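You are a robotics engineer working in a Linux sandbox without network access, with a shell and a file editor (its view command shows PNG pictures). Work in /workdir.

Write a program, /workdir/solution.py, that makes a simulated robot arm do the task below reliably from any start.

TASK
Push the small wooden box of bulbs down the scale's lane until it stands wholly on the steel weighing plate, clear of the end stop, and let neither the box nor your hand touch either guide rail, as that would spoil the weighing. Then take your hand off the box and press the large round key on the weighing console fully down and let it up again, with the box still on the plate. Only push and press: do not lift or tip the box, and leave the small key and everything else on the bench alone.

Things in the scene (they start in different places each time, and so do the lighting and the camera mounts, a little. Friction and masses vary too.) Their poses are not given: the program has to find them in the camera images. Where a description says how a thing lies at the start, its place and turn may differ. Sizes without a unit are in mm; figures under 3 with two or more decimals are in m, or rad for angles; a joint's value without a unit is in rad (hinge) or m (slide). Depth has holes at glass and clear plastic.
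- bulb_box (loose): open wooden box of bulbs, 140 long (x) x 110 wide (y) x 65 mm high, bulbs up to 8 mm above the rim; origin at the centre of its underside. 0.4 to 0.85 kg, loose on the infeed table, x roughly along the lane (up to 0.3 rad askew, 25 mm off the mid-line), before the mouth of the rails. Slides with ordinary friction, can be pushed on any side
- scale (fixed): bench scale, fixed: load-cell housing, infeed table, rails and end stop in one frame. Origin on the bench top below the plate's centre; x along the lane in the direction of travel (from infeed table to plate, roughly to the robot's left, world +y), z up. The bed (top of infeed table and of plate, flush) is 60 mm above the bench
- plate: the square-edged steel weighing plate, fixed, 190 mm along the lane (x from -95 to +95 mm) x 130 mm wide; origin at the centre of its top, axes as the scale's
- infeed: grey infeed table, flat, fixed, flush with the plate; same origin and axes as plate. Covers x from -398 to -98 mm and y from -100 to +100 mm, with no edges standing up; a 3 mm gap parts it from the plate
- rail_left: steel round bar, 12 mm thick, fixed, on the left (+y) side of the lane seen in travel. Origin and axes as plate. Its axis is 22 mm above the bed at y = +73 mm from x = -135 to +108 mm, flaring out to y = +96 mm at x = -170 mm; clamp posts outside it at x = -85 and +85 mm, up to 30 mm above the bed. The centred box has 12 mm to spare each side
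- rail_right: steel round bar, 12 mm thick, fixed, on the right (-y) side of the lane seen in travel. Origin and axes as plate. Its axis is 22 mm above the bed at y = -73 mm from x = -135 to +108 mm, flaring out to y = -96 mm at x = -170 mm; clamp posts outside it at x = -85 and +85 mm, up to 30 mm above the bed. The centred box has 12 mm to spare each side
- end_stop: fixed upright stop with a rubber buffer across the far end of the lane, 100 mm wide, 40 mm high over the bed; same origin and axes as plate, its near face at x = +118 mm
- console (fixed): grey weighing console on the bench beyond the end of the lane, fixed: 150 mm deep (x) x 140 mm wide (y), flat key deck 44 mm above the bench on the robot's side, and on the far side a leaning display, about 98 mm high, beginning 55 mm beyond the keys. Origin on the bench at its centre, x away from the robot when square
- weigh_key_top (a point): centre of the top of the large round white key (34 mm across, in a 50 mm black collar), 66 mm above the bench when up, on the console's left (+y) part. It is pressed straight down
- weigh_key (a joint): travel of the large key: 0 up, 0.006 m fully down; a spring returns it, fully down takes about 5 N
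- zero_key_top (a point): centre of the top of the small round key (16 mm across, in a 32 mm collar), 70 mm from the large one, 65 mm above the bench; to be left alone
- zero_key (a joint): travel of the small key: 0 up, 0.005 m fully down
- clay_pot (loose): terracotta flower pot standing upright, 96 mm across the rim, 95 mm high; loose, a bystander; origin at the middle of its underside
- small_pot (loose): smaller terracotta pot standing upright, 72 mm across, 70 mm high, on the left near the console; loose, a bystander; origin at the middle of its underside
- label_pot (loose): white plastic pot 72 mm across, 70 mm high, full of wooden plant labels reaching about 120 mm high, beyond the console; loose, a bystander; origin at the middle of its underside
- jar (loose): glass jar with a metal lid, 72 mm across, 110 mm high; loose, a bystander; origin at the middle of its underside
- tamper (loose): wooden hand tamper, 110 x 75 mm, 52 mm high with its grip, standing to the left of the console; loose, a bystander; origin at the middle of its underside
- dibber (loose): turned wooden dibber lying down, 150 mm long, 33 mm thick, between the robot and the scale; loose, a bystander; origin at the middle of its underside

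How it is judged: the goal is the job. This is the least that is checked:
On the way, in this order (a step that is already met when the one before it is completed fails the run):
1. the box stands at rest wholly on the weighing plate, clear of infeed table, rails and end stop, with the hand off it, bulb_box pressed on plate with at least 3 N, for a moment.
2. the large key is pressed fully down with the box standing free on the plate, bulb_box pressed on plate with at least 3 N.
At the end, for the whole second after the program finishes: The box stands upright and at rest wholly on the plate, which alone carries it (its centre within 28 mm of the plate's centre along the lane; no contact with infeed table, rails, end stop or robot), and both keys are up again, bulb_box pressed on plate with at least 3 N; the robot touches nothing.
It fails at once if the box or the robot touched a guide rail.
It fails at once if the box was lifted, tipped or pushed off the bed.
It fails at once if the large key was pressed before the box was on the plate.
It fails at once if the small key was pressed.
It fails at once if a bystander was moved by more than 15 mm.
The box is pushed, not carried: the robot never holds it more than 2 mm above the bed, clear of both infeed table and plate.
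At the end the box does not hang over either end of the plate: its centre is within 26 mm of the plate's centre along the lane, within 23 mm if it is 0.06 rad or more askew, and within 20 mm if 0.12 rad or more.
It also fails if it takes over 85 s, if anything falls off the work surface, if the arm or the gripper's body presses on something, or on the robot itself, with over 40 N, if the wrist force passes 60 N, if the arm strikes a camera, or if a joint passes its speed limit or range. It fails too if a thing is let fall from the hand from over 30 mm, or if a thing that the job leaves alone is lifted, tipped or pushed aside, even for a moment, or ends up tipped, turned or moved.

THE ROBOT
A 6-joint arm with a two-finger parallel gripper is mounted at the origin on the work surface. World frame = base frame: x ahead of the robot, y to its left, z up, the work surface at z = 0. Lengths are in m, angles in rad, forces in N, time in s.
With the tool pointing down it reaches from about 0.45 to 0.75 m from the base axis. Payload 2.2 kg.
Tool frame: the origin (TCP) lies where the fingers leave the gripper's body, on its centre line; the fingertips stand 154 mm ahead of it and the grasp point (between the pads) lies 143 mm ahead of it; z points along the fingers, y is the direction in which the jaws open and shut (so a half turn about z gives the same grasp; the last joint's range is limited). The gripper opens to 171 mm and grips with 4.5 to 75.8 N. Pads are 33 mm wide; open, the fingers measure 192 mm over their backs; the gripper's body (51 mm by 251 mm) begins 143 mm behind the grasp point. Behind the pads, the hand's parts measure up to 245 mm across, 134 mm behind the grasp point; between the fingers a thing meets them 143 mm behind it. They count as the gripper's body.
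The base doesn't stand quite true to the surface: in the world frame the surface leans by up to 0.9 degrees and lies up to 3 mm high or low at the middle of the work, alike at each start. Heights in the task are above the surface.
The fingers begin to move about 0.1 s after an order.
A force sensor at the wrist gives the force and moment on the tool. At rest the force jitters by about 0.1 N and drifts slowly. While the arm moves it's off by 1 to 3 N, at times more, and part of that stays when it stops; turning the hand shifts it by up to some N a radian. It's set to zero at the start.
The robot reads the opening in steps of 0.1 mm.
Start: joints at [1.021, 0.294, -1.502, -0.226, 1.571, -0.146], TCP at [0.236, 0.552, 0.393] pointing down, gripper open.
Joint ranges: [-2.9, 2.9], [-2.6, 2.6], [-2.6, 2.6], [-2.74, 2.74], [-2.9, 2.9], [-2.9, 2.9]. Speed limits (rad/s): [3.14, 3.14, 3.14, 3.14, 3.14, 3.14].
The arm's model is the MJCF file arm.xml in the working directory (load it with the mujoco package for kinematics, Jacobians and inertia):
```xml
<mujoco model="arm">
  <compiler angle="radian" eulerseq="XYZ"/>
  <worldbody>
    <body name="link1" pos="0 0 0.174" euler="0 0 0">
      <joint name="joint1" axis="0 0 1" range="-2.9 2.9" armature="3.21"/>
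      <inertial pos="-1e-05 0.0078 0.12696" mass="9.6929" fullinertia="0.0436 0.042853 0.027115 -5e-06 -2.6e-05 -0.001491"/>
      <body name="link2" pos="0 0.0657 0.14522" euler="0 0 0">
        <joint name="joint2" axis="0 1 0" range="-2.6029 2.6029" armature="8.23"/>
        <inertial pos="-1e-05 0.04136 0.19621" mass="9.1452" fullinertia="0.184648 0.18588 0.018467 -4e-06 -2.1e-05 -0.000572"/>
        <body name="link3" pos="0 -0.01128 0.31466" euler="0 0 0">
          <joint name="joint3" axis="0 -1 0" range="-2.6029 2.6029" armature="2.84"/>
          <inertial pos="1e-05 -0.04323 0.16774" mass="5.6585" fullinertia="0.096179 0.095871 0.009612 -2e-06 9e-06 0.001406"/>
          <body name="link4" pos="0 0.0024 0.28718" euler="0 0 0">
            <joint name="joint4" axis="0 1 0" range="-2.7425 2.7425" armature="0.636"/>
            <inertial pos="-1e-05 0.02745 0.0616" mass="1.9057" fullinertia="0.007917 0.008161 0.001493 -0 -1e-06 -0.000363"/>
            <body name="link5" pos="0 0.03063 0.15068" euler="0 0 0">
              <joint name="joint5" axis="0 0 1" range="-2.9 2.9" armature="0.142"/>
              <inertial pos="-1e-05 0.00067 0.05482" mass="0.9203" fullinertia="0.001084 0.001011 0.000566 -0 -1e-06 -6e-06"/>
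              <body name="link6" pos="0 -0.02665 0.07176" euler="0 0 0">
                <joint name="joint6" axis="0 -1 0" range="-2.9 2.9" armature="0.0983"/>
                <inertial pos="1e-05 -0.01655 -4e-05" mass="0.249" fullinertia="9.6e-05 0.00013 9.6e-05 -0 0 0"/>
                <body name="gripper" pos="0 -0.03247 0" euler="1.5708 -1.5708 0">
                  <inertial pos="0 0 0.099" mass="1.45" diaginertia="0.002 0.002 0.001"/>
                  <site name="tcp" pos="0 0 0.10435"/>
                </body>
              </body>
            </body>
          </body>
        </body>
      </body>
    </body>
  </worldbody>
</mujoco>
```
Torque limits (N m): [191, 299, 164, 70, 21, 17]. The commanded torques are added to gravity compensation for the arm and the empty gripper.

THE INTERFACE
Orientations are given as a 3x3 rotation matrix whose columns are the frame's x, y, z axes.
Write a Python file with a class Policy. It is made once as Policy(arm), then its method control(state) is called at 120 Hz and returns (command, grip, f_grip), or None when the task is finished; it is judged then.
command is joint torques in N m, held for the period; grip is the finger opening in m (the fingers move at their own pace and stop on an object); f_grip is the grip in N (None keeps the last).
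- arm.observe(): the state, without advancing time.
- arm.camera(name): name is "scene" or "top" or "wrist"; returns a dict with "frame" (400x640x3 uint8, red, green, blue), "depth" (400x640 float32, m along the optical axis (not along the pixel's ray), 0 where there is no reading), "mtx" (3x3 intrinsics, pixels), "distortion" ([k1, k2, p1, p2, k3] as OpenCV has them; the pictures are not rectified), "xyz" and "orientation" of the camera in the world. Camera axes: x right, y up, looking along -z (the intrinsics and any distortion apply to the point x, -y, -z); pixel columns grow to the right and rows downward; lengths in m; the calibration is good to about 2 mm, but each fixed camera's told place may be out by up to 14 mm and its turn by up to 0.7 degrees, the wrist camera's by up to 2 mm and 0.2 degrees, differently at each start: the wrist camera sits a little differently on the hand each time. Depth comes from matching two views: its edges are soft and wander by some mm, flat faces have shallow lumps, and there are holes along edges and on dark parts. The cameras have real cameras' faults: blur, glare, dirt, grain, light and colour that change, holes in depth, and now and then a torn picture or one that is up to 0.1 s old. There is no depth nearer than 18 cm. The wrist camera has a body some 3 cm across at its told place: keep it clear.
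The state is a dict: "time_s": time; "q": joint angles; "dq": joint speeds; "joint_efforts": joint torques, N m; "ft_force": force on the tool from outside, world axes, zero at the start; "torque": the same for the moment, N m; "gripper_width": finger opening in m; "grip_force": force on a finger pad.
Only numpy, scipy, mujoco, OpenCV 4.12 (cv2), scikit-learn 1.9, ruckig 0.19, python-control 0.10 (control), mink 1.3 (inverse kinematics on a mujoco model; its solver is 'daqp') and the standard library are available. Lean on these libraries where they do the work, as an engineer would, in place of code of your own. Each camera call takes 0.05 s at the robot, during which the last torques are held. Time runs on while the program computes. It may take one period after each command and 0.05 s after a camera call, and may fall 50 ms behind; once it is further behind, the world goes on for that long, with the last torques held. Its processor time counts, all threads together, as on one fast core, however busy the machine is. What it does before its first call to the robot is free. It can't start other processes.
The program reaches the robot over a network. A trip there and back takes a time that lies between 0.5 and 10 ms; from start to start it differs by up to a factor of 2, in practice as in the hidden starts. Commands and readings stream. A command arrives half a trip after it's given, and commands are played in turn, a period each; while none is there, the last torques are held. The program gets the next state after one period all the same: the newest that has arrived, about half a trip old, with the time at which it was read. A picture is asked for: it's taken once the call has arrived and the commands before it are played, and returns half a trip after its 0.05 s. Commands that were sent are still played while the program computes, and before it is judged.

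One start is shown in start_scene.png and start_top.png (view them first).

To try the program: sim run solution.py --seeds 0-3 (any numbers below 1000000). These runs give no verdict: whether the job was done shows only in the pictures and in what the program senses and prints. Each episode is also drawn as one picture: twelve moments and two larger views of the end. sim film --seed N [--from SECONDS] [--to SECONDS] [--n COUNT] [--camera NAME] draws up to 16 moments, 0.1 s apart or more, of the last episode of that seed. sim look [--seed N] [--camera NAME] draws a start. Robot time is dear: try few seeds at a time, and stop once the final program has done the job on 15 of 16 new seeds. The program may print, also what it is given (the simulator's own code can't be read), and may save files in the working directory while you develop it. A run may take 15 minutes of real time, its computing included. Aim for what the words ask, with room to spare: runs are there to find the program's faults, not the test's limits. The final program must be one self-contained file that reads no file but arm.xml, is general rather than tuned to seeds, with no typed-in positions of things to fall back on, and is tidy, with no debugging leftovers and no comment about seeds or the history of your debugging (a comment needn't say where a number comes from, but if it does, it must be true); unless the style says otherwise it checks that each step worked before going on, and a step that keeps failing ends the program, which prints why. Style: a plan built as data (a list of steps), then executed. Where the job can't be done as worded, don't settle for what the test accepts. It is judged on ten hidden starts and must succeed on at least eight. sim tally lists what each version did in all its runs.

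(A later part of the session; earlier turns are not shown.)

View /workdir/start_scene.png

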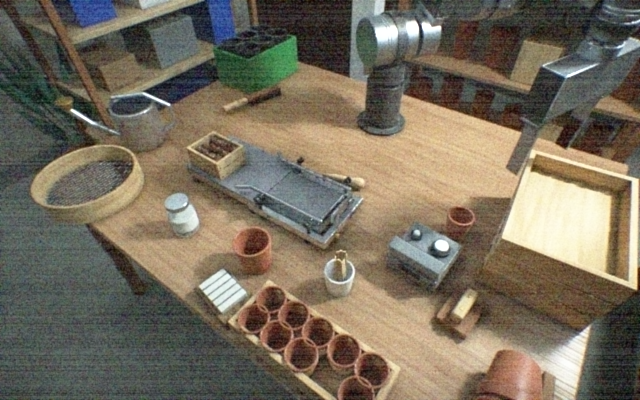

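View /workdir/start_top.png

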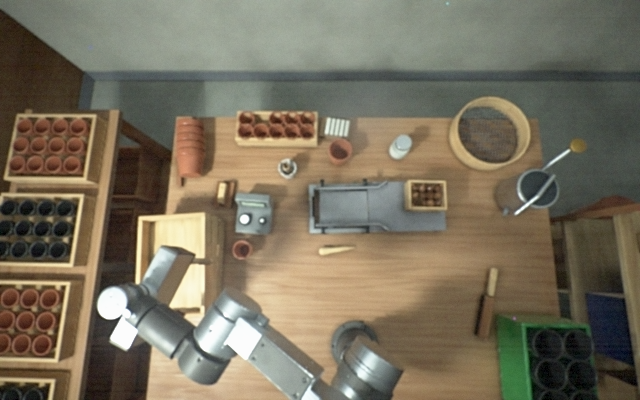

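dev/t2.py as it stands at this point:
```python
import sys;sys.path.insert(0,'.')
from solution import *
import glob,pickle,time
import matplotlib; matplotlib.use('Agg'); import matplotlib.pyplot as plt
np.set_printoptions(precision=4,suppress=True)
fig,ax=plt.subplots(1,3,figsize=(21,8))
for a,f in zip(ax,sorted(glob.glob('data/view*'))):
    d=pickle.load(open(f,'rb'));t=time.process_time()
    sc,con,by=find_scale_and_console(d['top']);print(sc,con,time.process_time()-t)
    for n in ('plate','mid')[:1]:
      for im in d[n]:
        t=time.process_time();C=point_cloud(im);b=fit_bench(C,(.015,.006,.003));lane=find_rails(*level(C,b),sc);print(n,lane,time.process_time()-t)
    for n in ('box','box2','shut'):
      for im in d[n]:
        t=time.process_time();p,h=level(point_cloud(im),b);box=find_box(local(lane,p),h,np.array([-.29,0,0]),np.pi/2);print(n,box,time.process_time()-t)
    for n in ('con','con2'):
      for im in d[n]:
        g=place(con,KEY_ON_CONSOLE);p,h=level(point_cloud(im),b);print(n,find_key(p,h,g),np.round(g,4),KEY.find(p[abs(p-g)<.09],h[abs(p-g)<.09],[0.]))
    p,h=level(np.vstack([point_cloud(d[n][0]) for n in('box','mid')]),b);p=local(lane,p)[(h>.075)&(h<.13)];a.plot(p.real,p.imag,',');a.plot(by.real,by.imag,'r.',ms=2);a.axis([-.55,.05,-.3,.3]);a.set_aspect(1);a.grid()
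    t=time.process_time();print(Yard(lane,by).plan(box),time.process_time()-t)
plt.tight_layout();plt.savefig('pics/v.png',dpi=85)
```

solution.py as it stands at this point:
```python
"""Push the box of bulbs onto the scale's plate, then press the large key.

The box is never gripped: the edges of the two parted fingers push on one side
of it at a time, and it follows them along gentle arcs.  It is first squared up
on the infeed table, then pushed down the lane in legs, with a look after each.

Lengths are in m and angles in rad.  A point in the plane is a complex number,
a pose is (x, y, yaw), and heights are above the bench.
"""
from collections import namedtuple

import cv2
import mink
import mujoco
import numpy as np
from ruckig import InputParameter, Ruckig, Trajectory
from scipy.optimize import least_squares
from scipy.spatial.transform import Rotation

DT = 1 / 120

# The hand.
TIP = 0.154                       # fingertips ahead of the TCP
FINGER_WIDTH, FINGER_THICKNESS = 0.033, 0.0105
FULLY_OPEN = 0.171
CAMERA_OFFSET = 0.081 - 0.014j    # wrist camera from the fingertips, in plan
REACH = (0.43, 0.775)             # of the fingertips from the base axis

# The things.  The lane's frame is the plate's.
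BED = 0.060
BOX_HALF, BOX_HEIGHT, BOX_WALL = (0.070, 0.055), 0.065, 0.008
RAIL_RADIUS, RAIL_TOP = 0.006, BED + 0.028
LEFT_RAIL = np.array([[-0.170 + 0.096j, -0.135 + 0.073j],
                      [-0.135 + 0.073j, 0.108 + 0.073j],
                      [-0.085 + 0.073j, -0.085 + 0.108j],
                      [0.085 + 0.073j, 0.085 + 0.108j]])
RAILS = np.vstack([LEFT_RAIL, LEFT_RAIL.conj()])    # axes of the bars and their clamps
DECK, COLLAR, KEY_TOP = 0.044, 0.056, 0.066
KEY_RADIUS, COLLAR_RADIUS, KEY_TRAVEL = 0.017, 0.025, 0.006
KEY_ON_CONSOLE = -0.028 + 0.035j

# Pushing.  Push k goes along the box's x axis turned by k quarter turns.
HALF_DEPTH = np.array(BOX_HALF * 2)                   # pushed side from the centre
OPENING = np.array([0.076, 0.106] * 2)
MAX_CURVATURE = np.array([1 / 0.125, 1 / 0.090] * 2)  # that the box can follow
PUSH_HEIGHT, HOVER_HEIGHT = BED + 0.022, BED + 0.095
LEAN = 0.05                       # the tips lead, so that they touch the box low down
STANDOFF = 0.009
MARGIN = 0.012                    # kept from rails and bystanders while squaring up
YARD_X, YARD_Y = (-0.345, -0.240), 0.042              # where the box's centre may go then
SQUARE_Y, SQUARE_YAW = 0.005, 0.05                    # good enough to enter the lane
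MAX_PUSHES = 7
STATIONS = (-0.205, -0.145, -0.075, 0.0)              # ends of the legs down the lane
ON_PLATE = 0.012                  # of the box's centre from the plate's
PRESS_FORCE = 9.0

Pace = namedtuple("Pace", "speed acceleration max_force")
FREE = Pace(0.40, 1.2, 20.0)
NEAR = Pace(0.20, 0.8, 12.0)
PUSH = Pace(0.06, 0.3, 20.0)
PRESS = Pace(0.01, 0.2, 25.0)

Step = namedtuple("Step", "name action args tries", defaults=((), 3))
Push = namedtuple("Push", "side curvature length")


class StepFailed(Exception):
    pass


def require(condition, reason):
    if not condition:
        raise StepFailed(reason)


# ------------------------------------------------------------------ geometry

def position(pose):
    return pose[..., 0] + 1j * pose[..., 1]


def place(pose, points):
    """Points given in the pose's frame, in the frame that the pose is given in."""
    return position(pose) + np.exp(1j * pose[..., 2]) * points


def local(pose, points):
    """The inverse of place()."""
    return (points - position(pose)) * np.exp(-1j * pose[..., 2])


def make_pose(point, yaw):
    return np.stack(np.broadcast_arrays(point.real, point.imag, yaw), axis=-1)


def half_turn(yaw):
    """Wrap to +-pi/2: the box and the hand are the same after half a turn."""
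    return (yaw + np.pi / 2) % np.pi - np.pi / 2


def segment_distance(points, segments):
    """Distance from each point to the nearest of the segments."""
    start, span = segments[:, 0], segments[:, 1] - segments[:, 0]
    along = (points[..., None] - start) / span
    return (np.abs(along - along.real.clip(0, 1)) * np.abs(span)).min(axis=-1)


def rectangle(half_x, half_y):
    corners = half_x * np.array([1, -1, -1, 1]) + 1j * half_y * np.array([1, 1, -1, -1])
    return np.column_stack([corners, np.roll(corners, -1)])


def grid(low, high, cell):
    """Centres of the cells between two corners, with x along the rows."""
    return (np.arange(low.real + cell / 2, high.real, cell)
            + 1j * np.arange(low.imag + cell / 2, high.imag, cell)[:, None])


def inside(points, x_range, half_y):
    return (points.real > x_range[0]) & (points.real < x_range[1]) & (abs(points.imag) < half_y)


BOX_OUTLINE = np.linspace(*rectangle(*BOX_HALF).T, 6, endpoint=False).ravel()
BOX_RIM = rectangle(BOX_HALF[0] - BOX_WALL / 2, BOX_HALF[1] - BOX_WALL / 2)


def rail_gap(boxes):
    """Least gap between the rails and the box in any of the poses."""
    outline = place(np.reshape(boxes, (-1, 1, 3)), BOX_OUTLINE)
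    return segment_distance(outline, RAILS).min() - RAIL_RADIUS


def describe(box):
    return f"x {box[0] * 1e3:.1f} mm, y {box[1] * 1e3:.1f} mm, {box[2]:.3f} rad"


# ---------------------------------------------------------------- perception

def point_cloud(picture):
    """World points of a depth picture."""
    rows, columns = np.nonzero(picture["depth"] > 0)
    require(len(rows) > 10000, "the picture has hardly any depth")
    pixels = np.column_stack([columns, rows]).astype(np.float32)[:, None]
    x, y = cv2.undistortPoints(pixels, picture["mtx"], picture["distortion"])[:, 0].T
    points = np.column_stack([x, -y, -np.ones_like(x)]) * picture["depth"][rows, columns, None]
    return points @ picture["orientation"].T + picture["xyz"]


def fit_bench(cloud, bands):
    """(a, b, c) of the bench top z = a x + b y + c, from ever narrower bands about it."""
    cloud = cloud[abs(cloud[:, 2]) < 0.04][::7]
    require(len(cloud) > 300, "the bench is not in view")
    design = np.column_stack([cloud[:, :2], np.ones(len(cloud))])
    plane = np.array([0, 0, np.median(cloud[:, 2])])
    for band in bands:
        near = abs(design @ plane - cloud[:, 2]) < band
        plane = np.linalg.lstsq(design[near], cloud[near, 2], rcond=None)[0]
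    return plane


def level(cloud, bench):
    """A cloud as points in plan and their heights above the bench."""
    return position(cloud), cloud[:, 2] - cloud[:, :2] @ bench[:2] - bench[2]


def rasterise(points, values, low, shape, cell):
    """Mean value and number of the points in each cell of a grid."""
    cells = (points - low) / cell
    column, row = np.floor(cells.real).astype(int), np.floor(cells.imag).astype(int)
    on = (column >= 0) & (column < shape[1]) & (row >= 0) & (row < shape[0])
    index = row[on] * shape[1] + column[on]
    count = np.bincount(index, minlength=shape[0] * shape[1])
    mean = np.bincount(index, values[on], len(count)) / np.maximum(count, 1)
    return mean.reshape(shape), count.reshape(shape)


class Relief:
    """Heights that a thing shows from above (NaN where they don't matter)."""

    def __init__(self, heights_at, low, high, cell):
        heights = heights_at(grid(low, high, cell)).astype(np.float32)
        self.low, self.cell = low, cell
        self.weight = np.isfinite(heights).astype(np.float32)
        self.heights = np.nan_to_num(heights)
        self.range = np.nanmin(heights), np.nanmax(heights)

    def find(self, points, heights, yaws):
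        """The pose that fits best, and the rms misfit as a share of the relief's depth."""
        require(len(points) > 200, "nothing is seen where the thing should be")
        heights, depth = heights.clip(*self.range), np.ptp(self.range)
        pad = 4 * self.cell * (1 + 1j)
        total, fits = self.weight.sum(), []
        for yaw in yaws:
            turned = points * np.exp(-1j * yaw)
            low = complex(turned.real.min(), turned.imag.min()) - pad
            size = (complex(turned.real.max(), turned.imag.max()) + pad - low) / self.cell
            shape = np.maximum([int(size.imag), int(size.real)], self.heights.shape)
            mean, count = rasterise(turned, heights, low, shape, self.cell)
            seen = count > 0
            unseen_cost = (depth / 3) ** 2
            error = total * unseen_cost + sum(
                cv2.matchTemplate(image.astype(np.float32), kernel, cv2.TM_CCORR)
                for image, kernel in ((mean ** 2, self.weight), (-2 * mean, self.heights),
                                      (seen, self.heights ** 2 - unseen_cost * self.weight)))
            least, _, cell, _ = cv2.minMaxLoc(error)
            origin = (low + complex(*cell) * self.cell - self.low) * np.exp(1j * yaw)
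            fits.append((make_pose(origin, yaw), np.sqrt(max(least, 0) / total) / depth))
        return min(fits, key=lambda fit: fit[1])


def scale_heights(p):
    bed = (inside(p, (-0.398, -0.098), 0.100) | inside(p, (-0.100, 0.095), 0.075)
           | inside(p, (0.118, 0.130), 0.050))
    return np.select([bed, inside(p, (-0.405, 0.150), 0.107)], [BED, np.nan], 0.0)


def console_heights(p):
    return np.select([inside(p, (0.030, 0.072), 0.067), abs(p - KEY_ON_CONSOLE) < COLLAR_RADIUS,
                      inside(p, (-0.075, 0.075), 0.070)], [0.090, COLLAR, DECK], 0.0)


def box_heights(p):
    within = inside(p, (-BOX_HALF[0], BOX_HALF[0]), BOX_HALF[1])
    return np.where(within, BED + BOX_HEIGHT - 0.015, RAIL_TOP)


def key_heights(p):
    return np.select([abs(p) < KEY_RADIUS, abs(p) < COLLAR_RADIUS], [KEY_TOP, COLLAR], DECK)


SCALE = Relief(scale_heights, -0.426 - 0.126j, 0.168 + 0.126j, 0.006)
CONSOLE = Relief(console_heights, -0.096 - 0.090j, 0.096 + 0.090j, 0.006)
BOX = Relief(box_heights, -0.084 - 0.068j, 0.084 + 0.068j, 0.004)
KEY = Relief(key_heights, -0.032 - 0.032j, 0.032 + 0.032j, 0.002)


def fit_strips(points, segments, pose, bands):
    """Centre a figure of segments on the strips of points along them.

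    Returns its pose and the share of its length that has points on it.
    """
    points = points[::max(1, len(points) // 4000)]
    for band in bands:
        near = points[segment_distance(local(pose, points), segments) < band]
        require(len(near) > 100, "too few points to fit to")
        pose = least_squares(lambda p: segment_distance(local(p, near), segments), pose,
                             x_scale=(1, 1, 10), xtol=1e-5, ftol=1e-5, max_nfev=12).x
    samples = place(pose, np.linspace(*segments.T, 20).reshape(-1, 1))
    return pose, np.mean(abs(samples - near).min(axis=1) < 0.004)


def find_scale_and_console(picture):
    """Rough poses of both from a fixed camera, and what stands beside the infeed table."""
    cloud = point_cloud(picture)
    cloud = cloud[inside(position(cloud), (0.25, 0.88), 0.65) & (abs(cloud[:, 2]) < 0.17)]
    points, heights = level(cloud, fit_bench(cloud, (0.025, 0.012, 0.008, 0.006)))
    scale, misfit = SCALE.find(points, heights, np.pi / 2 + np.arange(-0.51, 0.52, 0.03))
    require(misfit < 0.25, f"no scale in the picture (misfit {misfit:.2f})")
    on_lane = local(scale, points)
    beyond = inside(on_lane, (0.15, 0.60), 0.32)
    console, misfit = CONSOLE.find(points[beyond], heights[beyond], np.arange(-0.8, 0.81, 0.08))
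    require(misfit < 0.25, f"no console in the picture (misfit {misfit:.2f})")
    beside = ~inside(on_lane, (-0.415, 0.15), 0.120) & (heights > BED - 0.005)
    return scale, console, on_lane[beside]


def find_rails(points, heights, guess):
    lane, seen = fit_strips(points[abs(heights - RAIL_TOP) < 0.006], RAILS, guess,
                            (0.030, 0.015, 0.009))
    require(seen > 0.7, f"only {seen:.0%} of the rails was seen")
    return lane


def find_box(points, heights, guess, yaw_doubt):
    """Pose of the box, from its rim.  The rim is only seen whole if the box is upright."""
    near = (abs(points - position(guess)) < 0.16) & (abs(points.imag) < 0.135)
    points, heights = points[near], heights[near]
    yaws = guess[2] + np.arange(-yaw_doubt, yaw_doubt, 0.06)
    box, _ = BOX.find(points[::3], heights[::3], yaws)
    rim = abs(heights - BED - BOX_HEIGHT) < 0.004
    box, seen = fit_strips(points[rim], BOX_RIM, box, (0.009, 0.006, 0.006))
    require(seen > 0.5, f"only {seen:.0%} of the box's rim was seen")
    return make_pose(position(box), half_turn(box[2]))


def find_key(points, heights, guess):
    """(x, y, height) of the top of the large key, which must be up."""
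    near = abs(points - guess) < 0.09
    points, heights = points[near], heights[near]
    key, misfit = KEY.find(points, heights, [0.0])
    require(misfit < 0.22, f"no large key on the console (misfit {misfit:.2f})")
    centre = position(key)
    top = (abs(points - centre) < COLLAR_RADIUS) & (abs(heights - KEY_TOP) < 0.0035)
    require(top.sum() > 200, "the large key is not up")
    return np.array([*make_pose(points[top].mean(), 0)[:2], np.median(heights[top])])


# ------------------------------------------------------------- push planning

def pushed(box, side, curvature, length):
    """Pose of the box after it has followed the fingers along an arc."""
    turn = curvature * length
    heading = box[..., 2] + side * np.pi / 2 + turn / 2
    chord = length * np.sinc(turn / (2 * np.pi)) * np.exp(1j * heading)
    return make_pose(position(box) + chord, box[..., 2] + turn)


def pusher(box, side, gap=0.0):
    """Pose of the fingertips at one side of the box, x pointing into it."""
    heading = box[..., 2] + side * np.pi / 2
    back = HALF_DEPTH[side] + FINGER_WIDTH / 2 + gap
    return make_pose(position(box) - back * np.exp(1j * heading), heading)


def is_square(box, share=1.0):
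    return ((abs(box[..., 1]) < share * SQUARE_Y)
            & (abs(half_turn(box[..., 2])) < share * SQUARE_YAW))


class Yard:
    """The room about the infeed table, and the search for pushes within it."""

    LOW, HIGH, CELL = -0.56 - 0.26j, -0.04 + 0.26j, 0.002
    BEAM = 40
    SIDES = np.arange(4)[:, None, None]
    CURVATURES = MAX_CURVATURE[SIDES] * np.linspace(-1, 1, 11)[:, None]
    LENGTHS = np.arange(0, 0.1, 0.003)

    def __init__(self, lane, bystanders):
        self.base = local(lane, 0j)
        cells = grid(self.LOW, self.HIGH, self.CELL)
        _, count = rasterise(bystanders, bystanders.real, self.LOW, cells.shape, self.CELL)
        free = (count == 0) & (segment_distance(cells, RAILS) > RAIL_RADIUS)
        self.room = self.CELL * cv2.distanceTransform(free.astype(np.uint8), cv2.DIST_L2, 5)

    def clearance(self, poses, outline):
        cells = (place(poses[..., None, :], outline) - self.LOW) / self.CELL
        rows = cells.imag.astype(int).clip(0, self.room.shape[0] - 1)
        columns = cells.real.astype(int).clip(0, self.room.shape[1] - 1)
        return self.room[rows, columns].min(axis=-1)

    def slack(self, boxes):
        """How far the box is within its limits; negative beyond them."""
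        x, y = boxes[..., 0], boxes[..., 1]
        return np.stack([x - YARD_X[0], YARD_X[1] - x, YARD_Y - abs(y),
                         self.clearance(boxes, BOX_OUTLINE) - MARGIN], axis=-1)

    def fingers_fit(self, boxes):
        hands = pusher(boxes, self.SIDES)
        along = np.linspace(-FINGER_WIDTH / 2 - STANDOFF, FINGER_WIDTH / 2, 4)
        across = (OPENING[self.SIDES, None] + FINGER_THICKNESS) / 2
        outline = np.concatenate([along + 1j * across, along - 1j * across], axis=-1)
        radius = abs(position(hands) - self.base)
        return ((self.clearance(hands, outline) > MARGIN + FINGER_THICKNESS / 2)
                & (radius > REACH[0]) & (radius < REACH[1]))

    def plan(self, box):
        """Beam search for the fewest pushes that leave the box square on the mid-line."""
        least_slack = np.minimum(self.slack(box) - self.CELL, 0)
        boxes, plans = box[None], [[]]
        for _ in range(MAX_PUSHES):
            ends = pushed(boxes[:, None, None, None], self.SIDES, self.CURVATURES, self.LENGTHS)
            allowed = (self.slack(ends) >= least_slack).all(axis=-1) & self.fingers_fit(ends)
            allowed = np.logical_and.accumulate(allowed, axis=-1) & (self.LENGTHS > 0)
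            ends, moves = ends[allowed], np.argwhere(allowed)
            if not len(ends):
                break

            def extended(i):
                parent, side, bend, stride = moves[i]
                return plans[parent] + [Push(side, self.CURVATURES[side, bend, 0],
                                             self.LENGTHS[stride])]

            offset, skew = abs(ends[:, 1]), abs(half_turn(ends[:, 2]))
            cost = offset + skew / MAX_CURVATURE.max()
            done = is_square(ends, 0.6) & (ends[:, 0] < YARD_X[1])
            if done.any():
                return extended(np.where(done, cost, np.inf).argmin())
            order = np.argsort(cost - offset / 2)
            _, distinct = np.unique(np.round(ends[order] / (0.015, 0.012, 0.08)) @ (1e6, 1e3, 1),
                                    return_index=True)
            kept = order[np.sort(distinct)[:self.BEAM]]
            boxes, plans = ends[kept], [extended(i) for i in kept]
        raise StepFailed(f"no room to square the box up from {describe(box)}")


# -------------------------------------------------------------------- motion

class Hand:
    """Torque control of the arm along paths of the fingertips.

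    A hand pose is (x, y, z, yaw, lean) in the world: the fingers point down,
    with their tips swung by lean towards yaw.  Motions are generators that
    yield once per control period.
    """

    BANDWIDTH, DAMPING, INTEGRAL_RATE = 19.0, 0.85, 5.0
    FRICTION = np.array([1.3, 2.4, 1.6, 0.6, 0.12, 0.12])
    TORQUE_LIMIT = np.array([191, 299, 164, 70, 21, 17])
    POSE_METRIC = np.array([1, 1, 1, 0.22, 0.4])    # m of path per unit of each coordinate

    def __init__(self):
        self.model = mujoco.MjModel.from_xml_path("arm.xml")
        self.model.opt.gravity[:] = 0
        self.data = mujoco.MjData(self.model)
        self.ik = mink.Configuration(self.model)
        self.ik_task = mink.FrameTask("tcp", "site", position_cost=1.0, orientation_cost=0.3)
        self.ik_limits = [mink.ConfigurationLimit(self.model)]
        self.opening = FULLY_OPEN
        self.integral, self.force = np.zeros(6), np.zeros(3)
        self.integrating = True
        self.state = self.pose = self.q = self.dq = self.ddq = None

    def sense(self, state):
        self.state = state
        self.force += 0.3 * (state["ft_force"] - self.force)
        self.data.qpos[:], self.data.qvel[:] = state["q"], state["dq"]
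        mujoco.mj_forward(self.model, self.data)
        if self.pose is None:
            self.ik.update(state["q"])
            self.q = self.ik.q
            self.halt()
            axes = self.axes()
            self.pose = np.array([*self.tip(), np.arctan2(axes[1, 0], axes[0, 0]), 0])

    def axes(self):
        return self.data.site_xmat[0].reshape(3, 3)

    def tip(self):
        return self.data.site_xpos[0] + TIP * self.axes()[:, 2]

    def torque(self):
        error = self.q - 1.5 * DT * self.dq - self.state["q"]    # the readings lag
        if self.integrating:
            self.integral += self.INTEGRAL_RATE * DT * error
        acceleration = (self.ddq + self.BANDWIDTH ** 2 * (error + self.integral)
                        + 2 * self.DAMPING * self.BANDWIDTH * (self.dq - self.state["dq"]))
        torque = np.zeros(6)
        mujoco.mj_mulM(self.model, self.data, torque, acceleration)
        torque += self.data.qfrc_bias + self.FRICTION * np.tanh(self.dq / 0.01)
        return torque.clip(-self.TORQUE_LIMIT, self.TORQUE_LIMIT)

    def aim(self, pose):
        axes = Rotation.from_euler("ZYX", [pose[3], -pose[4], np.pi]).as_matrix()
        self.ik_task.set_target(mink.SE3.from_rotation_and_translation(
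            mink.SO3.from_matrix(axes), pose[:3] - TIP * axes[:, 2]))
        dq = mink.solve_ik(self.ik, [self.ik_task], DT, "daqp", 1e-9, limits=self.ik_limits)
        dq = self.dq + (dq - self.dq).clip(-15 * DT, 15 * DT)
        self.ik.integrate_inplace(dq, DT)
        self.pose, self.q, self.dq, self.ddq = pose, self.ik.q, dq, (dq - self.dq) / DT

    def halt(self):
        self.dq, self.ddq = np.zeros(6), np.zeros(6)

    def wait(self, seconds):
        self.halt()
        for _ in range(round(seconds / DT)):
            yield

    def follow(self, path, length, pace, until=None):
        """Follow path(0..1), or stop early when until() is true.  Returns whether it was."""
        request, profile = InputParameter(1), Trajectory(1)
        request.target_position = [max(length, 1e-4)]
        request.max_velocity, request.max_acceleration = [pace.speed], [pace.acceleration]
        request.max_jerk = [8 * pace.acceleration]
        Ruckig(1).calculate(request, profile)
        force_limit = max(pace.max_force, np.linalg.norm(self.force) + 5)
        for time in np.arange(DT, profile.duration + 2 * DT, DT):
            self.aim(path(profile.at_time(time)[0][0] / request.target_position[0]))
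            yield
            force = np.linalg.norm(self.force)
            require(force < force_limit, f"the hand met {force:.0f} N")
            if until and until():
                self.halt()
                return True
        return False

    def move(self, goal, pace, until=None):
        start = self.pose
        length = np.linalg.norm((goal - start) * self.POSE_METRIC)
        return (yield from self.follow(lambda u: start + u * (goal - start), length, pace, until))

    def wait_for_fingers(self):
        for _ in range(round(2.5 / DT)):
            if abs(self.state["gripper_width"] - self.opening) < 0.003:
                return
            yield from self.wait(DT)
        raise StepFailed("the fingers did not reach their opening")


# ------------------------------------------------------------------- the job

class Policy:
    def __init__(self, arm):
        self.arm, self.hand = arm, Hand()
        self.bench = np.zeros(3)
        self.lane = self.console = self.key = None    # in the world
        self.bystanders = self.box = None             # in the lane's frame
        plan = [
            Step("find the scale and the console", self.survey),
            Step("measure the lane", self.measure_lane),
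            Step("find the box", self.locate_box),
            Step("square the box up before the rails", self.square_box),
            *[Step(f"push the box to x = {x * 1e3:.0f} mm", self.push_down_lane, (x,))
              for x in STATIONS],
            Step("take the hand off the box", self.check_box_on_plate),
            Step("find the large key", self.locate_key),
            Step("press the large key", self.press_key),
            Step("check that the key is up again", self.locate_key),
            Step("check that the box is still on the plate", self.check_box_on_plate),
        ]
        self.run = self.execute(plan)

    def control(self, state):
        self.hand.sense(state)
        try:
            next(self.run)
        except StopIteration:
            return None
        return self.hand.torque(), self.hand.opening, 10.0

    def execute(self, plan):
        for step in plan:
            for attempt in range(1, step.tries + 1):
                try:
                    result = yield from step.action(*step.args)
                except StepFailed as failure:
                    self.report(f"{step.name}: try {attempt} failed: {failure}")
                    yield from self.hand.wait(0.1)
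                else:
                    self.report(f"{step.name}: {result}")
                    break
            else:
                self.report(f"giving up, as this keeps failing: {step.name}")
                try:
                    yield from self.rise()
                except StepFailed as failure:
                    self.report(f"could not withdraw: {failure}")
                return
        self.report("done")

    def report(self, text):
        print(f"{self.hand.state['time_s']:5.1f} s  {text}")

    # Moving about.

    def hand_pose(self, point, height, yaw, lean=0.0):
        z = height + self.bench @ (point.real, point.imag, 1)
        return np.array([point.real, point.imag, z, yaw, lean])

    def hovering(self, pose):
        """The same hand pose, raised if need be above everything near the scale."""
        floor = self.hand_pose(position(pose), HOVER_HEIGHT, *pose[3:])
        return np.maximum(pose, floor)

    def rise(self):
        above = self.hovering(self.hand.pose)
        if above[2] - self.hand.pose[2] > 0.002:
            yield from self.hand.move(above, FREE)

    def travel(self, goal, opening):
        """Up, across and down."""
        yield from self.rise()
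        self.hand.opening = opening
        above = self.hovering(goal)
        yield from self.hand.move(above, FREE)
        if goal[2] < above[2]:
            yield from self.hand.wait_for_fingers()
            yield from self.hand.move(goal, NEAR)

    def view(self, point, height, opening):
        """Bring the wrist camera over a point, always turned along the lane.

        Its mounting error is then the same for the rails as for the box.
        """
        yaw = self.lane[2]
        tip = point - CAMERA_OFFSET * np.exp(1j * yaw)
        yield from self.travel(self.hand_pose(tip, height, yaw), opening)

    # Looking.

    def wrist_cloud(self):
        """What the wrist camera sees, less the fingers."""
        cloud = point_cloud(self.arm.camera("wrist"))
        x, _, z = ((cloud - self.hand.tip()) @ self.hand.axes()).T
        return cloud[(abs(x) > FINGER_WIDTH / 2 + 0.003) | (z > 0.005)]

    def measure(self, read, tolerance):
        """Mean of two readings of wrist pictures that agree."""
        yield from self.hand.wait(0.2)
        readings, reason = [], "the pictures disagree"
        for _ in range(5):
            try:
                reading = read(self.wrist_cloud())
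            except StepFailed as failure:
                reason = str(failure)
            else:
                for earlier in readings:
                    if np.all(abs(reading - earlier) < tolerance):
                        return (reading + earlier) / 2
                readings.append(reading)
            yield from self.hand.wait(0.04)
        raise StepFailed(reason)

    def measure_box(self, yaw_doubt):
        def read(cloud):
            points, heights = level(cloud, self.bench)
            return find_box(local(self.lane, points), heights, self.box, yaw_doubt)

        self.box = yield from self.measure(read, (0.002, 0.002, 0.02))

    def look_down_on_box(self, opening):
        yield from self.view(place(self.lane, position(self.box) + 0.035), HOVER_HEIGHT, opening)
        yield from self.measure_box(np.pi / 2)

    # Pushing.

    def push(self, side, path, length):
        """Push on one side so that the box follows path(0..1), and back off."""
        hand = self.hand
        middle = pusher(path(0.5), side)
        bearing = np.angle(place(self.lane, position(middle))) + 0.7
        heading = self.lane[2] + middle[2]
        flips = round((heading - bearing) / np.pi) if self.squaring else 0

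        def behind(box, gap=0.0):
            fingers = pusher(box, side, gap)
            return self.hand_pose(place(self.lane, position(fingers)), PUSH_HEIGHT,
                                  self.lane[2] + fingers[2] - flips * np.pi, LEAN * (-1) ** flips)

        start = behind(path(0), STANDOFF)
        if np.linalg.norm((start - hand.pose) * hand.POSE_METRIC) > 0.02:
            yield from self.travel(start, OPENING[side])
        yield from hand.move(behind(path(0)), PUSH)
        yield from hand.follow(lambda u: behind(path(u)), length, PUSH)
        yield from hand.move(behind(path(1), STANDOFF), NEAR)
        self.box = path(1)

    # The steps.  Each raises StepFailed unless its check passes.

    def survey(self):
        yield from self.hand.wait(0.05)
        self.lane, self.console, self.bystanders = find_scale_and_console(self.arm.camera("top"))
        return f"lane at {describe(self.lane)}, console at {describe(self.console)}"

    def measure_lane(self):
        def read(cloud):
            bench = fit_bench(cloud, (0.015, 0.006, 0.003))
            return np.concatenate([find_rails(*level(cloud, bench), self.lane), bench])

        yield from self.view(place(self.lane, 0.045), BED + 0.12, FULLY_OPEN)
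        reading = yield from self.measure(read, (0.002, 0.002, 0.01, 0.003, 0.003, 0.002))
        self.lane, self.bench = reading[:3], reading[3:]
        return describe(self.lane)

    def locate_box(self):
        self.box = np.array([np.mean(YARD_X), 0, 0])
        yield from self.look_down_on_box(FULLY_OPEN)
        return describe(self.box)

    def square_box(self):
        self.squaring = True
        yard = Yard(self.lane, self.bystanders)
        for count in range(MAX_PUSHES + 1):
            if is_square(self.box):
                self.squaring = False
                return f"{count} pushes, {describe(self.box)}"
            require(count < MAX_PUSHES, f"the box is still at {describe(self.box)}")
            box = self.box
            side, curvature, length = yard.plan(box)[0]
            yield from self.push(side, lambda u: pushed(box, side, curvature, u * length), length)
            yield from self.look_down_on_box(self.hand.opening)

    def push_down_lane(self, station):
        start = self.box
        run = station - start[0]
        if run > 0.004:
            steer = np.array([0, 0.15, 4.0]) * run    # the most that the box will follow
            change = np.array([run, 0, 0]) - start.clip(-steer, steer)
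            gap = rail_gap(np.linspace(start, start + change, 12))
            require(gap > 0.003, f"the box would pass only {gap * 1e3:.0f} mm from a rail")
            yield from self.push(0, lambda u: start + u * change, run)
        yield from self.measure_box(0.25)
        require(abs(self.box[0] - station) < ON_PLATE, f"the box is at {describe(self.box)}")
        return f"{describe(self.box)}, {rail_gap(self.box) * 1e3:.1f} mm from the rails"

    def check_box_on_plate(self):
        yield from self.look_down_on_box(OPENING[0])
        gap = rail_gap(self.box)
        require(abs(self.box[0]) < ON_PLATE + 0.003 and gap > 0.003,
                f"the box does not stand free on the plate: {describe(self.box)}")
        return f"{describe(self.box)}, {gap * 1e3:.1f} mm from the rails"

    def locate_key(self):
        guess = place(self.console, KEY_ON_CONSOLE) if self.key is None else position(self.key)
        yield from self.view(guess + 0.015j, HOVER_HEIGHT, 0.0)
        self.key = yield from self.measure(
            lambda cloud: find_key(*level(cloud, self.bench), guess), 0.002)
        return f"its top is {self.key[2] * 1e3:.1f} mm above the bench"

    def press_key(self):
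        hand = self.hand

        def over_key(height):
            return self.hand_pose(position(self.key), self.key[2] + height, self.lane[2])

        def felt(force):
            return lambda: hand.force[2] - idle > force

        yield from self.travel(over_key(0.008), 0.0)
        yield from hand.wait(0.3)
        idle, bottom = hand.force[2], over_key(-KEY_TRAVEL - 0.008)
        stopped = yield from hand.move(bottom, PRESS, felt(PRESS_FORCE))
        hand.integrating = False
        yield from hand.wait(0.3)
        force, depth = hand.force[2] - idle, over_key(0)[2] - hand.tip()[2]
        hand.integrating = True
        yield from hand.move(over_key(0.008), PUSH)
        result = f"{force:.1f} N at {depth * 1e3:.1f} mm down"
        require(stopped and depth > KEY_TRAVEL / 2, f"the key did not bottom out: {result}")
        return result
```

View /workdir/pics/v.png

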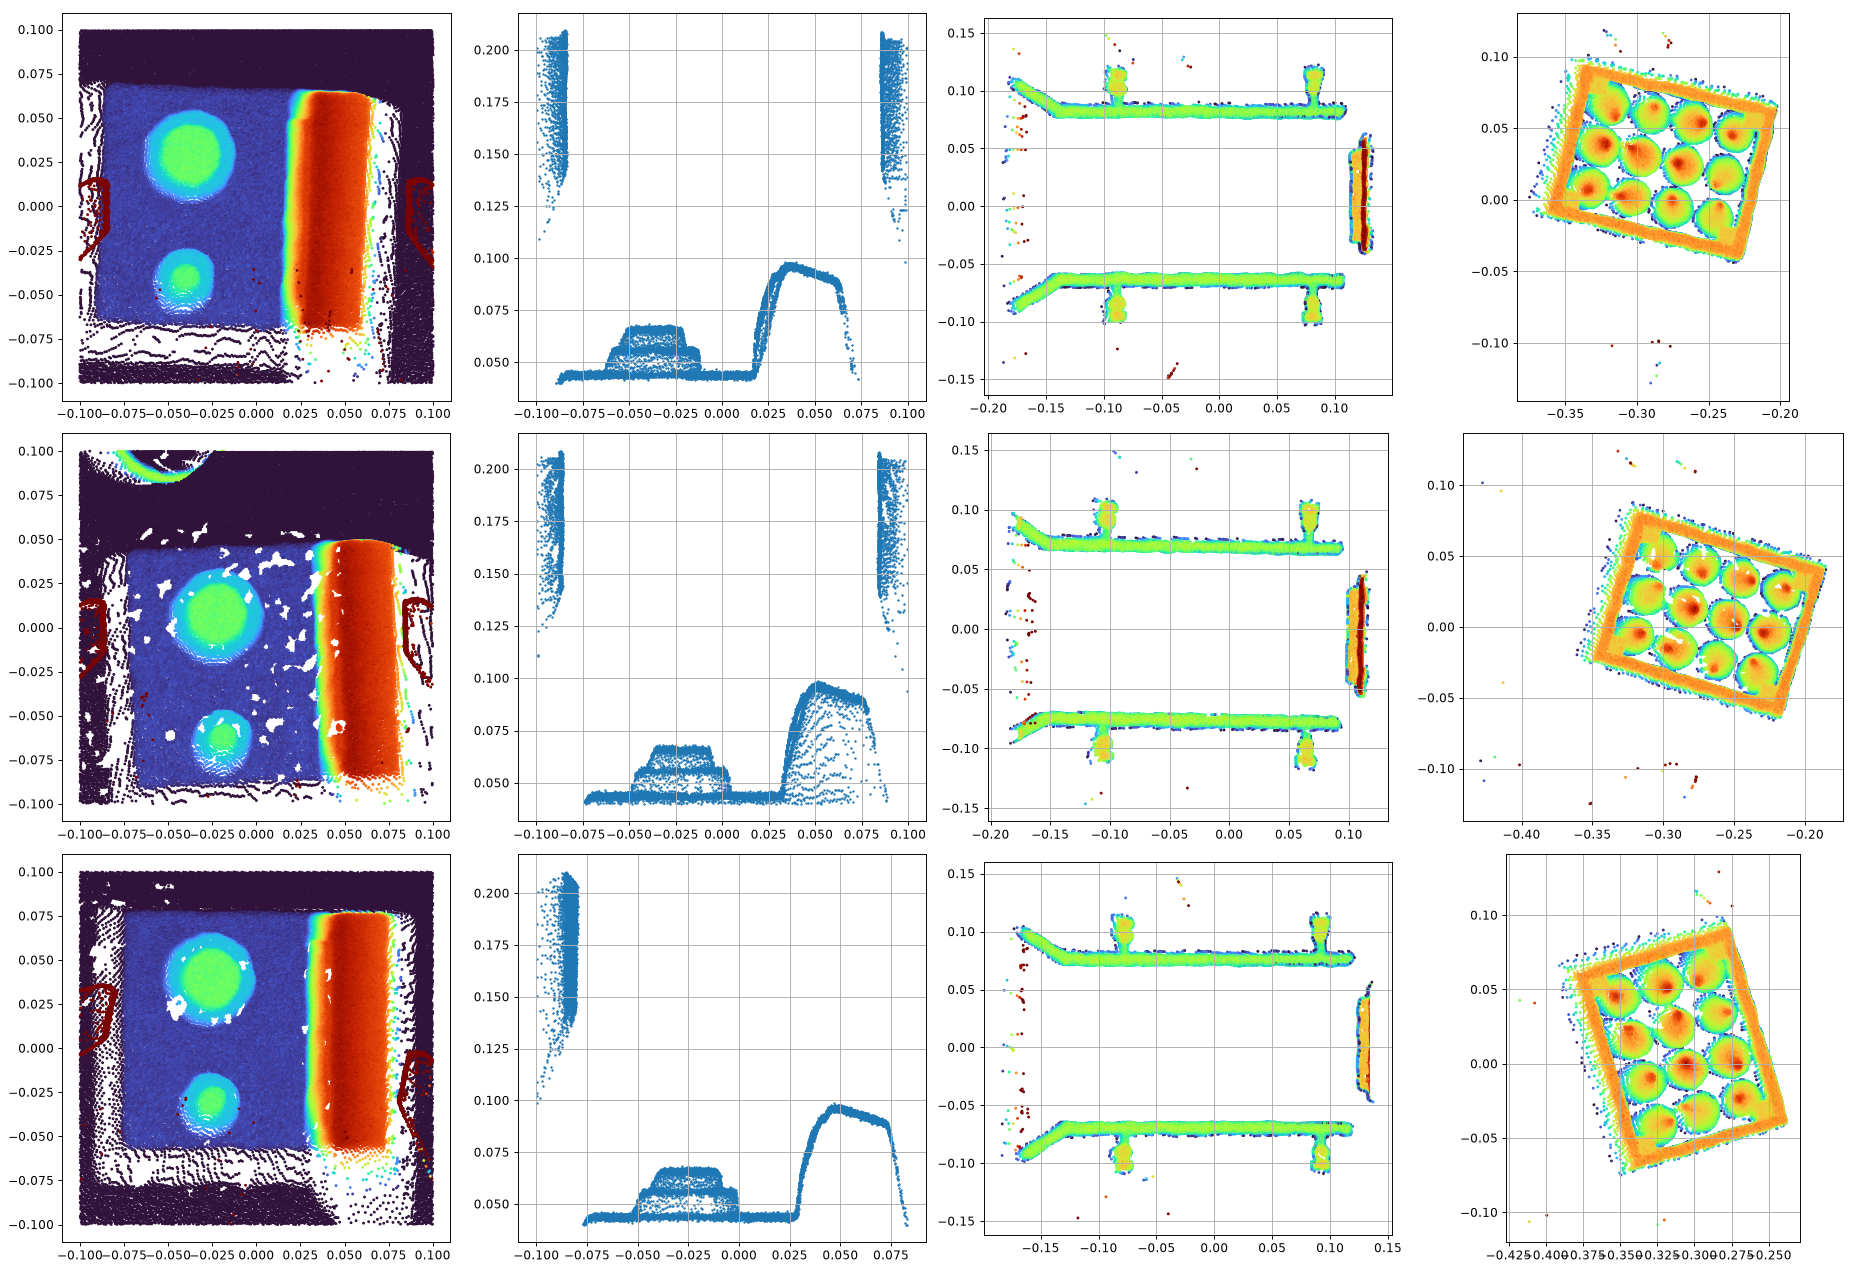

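```bash
cd /workdir; python - <<'E'
s=open('solution.py').read()
s=s.replace('''    within = inside(p, (-BOX_HALF[0], BOX_HALF[0]), BOX_HALF[1])
    return np.where(within, BED + BOX_HEIGHT - 0.015, RAIL_TOP)
''','''    outside = np.maximum(abs(p.real) - BOX_HALF[0], abs(p.imag) - BOX_HALF[1])
    return np.select([outside > 0, outside > -BOX_WALL], [RAIL_TOP, BED + BOX_HEIGHT], np.nan)
''')
s=s.replace("-0.084 - 0.068j, 0.084 + 0.068j, 0.004","-0.078 - 0.063j, 0.078 + 0.063j, 0.003")
s=s.replace('''    near = (abs(points - position(guess)) < 0.16) & (abs(points.imag) < 0.135)
''','''    near = ((abs(points - position(guess)) < 0.17) & (abs(points.imag) < 0.15)
            & (heights < BED + BOX_HEIGHT + 0.012))
''')
s=s.replace("unseen_cost = (depth / 3) ** 2","unseen_cost = (depth / 2.5) ** 2")
s=s.replace("points[::3], heights[::3]","points[::2], heights[::2]")
s=s.replace("misfit < 0.25","misfit < 0.30")
s=s.replace("    def __init__(self, heights_at","    def __init__(self, heights_at").replace('''        return min(fits, key''','''        return min(fits, key''')
open('solution.py','w').write(s)
E
OMP_NUM_THREADS=1 python dev/t2.py
```

```text
[0.5563 0.0731 1.6908] [0.4689 0.3203 0.08  ] 0.14534406500000008
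plate [0.5429 0.0707 1.6874] 0.07239340299999997
plate [0.5429 0.0707 1.6882] 0.07021588300000015
box [-0.2787  0.0173 -0.2305] 0.1310824989999999
box [-0.2786  0.0174 -0.2289] 0.137728423
Traceback (most recent call last):
  File "/workdir/dev/t2.py", line 15, in <module>
    t=time.process_time();p,h=level(point_cloud(im),b);box=find_box(local(lane,p),h,np.array([-.29,0,0]),np.pi/2);print(n,box,time.process_time()-t)
                                                           ~~~~~~~~^^^^^^^^^^^^^^^^^^^^^^^^^^^^^^^^^^^^^^^^^^^^^^
  File "/workdir/solution.py", line 283, in find_box
    require(seen > 0.5, f"only {seen:.0%} of the box's rim was seen")
    ~~~~~~~^^^^^^^^^^^^^^^^^^^^^^^^^^^^^^^^^^^^^^^^^^^^^^^^^^^^^^^^^^
  File "/workdir/solution.py", line 73, in require
    raise StepFailed(reason)
solution.StepFailed: only 42% of the box's rim was seen
```

```bash
cd /workdir; python - <<'E'
s=open('solution.py').read()
a=s.index('class Relief:');b=s.index('def scale_heights')
s=s[:a]+'''class Relief:
    """Heights that a thing shows from above (NaN where they don't matter)."""

    def __init__(self, heights_at, low, high, cell):
        heights = heights_at(grid(low, high, cell))
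        self.low, self.cell = low, cell
        self.floor, self.depth = np.nanmin(heights), np.nanmax(heights) - np.nanmin(heights)
        self.mask = np.isfinite(heights).astype(np.float32)
        self.template = np.nan_to_num(self.scaled(heights)).astype(np.float32)

    def scaled(self, heights):
        return ((heights - self.floor) / self.depth).clip(0, 1)

    def find(self, points, heights, yaws):
        """The pose that fits best, and its rms misfit (0 to 1).  What is not seen counts as low."""
        require(len(points) > 200, "nothing is seen where the thing should be")
        heights, pad, fits = self.scaled(heights), 4 * self.cell * (1 + 1j), []
        for yaw in yaws:
            turned = points * np.exp(-1j * yaw)
            low = complex(turned.real.min(), turned.imag.min()) - pad
            size = (complex(turned.real.max(), turned.imag.max()) + pad - low) / self.cell
            shape = np.maximum([int(size.imag), int(size.real)], self.template.shape)
            image = rasterise(turned, heights, low, shape, self.cell)
            error, _, cell, _ = cv2.minMaxLoc(
                cv2.matchTemplate(image, self.template, cv2.TM_SQDIFF, mask=self.mask))
            origin = (low + complex(*cell) * self.cell - self.low) * np.exp(1j * yaw)
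            fits.append((make_pose(origin, yaw), np.sqrt(max(error, 0) / self.mask.sum())))
        return min(fits, key=lambda fit: fit[1])


'''+s[b:]
s=s.replace('"""Mean value and number of the points in each cell of a grid."""','"""Mean value of the points in each cell of a grid, 0 where there are none."""')
s=s.replace("return mean.reshape(shape), count.reshape(shape)","return mean.reshape(shape).astype(np.float32)")
s=s.replace('''        _, count = rasterise(bystanders, bystanders.real, self.LOW, cells.shape, self.CELL)
        free = (count == 0) &''','''        taken = rasterise(bystanders, np.ones(len(bystanders)), self.LOW, cells.shape, self.CELL)
        free = (taken == 0) &''')
s=s.replace("misfit < 0.30","misfit < 0.35").replace("misfit < 0.22","misfit < 0.35")
open('solution.py','w').write(s)
E
sed -i 's/^import glob,pickle,time/import glob,pickle,time\n_f=Relief.find\ndef ff(s,*a):\n    r=_f(s,*a);print("   misfit %.3f"%r[1],end=" ");return r\nRelief.find=ff/' dev/t2.py
OMP_NUM_THREADS=1 python dev/t2.py
```

View /workdir/pics/v.png

```text
   misfit 0.273    misfit 0.144 [0.5504 0.0724 1.6908] [0.4689 0.3203 0.08  ] 0.22832370700000004
plate [0.5429 0.0707 1.6874] 0.07358447899999998
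plate [0.5429 0.0707 1.6882] 0.05524450199999986
   misfit 0.374 box [-0.2787  0.0173 -0.2305] 0.17231904599999992
   misfit 0.388 box [-0.2786  0.0174 -0.2289] 0.19026053799999998
   misfit 0.462 box2 [-0.3     0.0238 -0.2325] 0.15912232399999993
   misfit 0.455 box2 [-0.2795  0.0188 -0.2311] 0.16562246999999997
   misfit 0.409 shut [-0.2794  0.0188 -0.2352] 0.17005887599999991
   misfit 0.096    misfit 0.096 con [0.4298 0.3446 0.0655] (0.4382+0.3529j) (array([0.4302, 0.3431, 0.    ]), np.float32(0.09633339))
   misfit 0.096    misfit 0.096 con [0.4301 0.3444 0.0656] (0.4382+0.3529j) (array([0.4302, 0.343 , 0.    ]), np.float32(0.096393235))
   misfit 0.094    misfit 0.094 con2 [0.4299 0.3441 0.0656] (0.4382+0.3529j) (array([0.4284, 0.343 , 0.    ]), np.float32(0.09411981))
   misfit 0.091    misfit 0.091 con2 [0.4301 0.3443 0.0656] (0.4382+0.3529j) (array([0.4302, 0.3429, 0.    ]), np.float32(0.09076931))
[Push(side=np.int64(3), curvature=np.float64(11.11111111111111), length=np.float64(0.021))] 0.027326506000000084
   misfit 0.242    misfit 0.172 [0.5345 0.0883 1.7508] [0.5081 0.3711 0.16  ] 0.19151443199999996
plate [0.5443 0.0757 1.735 ] 0.08278894499999989
plate [0.5443 0.0757 1.7331] 0.07461681499999973
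   misfit 0.389 box [-0.2491  0.0087 -0.2795] 0.18769696599999985
   misfit 0.391 box [-0.249   0.0088 -0.2794] 0.19708716000000015
   misfit 0.424 box2 [-0.2483  0.0078 -0.2764] 0.18245919499999985
   misfit 0.434 box2 [-0.2485  0.0077 -0.2767] 0.18822109900000017
   misfit 0.410 shut [-0.2484  0.008  -0.2778] 0.19743038600000018
   misfit 0.108    misfit 0.108 con [0.4826 0.3718 0.0658] (0.4749+0.4012j) (array([0.483 , 0.3714, 0.    ]), np.float32(0.10833164))
   misfit 0.117    misfit 0.117 con [0.4825 0.3721 0.0658] (0.4749+0.4012j) (array([0.4829, 0.3713, 0.    ]), np.float32(0.11671649))
   misfit 0.107    misfit 0.107 con2 [0.4826 0.3723 0.0659] (0.4749+0.4012j) (array([0.483 , 0.3712, 0.    ]), np.float32(0.106627315))
   misfit 0.112    misfit 0.112 con2 [0.483  0.3723 0.0659] (0.4749+0.4012j) (array([0.4829, 0.3714, 0.    ]), np.float32(0.11235778))
[Push(side=np.int64(1), curvature=np.float64(11.11111111111111), length=np.float64(0.009000000000000001)), Push(side=np.int64(2), curvature=np.float64(3.200000000000001), length=np.float64(0.042)), Push(side=np.int64(3), curvature=np.float64(2.222222222222224), length=np.float64(0.021))] 0.15139767799999992
   misfit 0.230    misfit 0.179 [0.5209 0.0142 1.6308] [0.5343 0.3791 0.24  ] 0.21040082400000015
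plate [0.5244 0.0195 1.6009] 0.06615708700000056
plate [0.5244 0.0194 1.6003] 0.06794496100000025
   misfit 0.349 box [-0.3152  0.0075 -1.2796] 0.15498667600000005
   misfit 0.340 box [-0.3153  0.0074 -1.2805] 0.15984068199999957
   misfit 0.373 box2 [-0.3168  0.007  -1.2838] 0.1554024070000004
   misfit 0.368 box2 [-0.3168  0.0069 -1.2817] 0.1777482990000001
   misfit 0.404 shut [-0.3161  0.007  -1.2894] 0.18039091500000026
   misfit 0.097    misfit 0.097 con [0.4948 0.4118 0.0659] (0.4988+0.4065j) (array([0.4949, 0.4106, 0.    ]), np.float32(0.097307764))
   misfit 0.097    misfit 0.097 con [0.4949 0.4119 0.0658] (0.4988+0.4065j) (array([0.495 , 0.4108, 0.    ]), np.float32(0.09684035))
   misfit 0.117    misfit 0.117 con2 [0.4955 0.4118 0.0658] (0.4988+0.4065j) (array([0.4948, 0.4106, 0.    ]), np.float32(0.11729798))
   misfit 0.093    misfit 0.093 con2 [0.4955 0.4118 0.0659] (0.4988+0.4065j) (array([0.4949, 0.4107, 0.    ]), np.float32(0.09344436))
[Push(side=np.int64(0), curvature=np.float64(8.0), length=np.float64(0.039)), Push(side=np.int64(1), curvature=np.float64(11.11111111111111), length=np.float64(0.075)), Push(side=np.int64(3), curvature=np.float64(4.4444444444444455), length=np.float64(0.033))] 0.17519036900000007
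```

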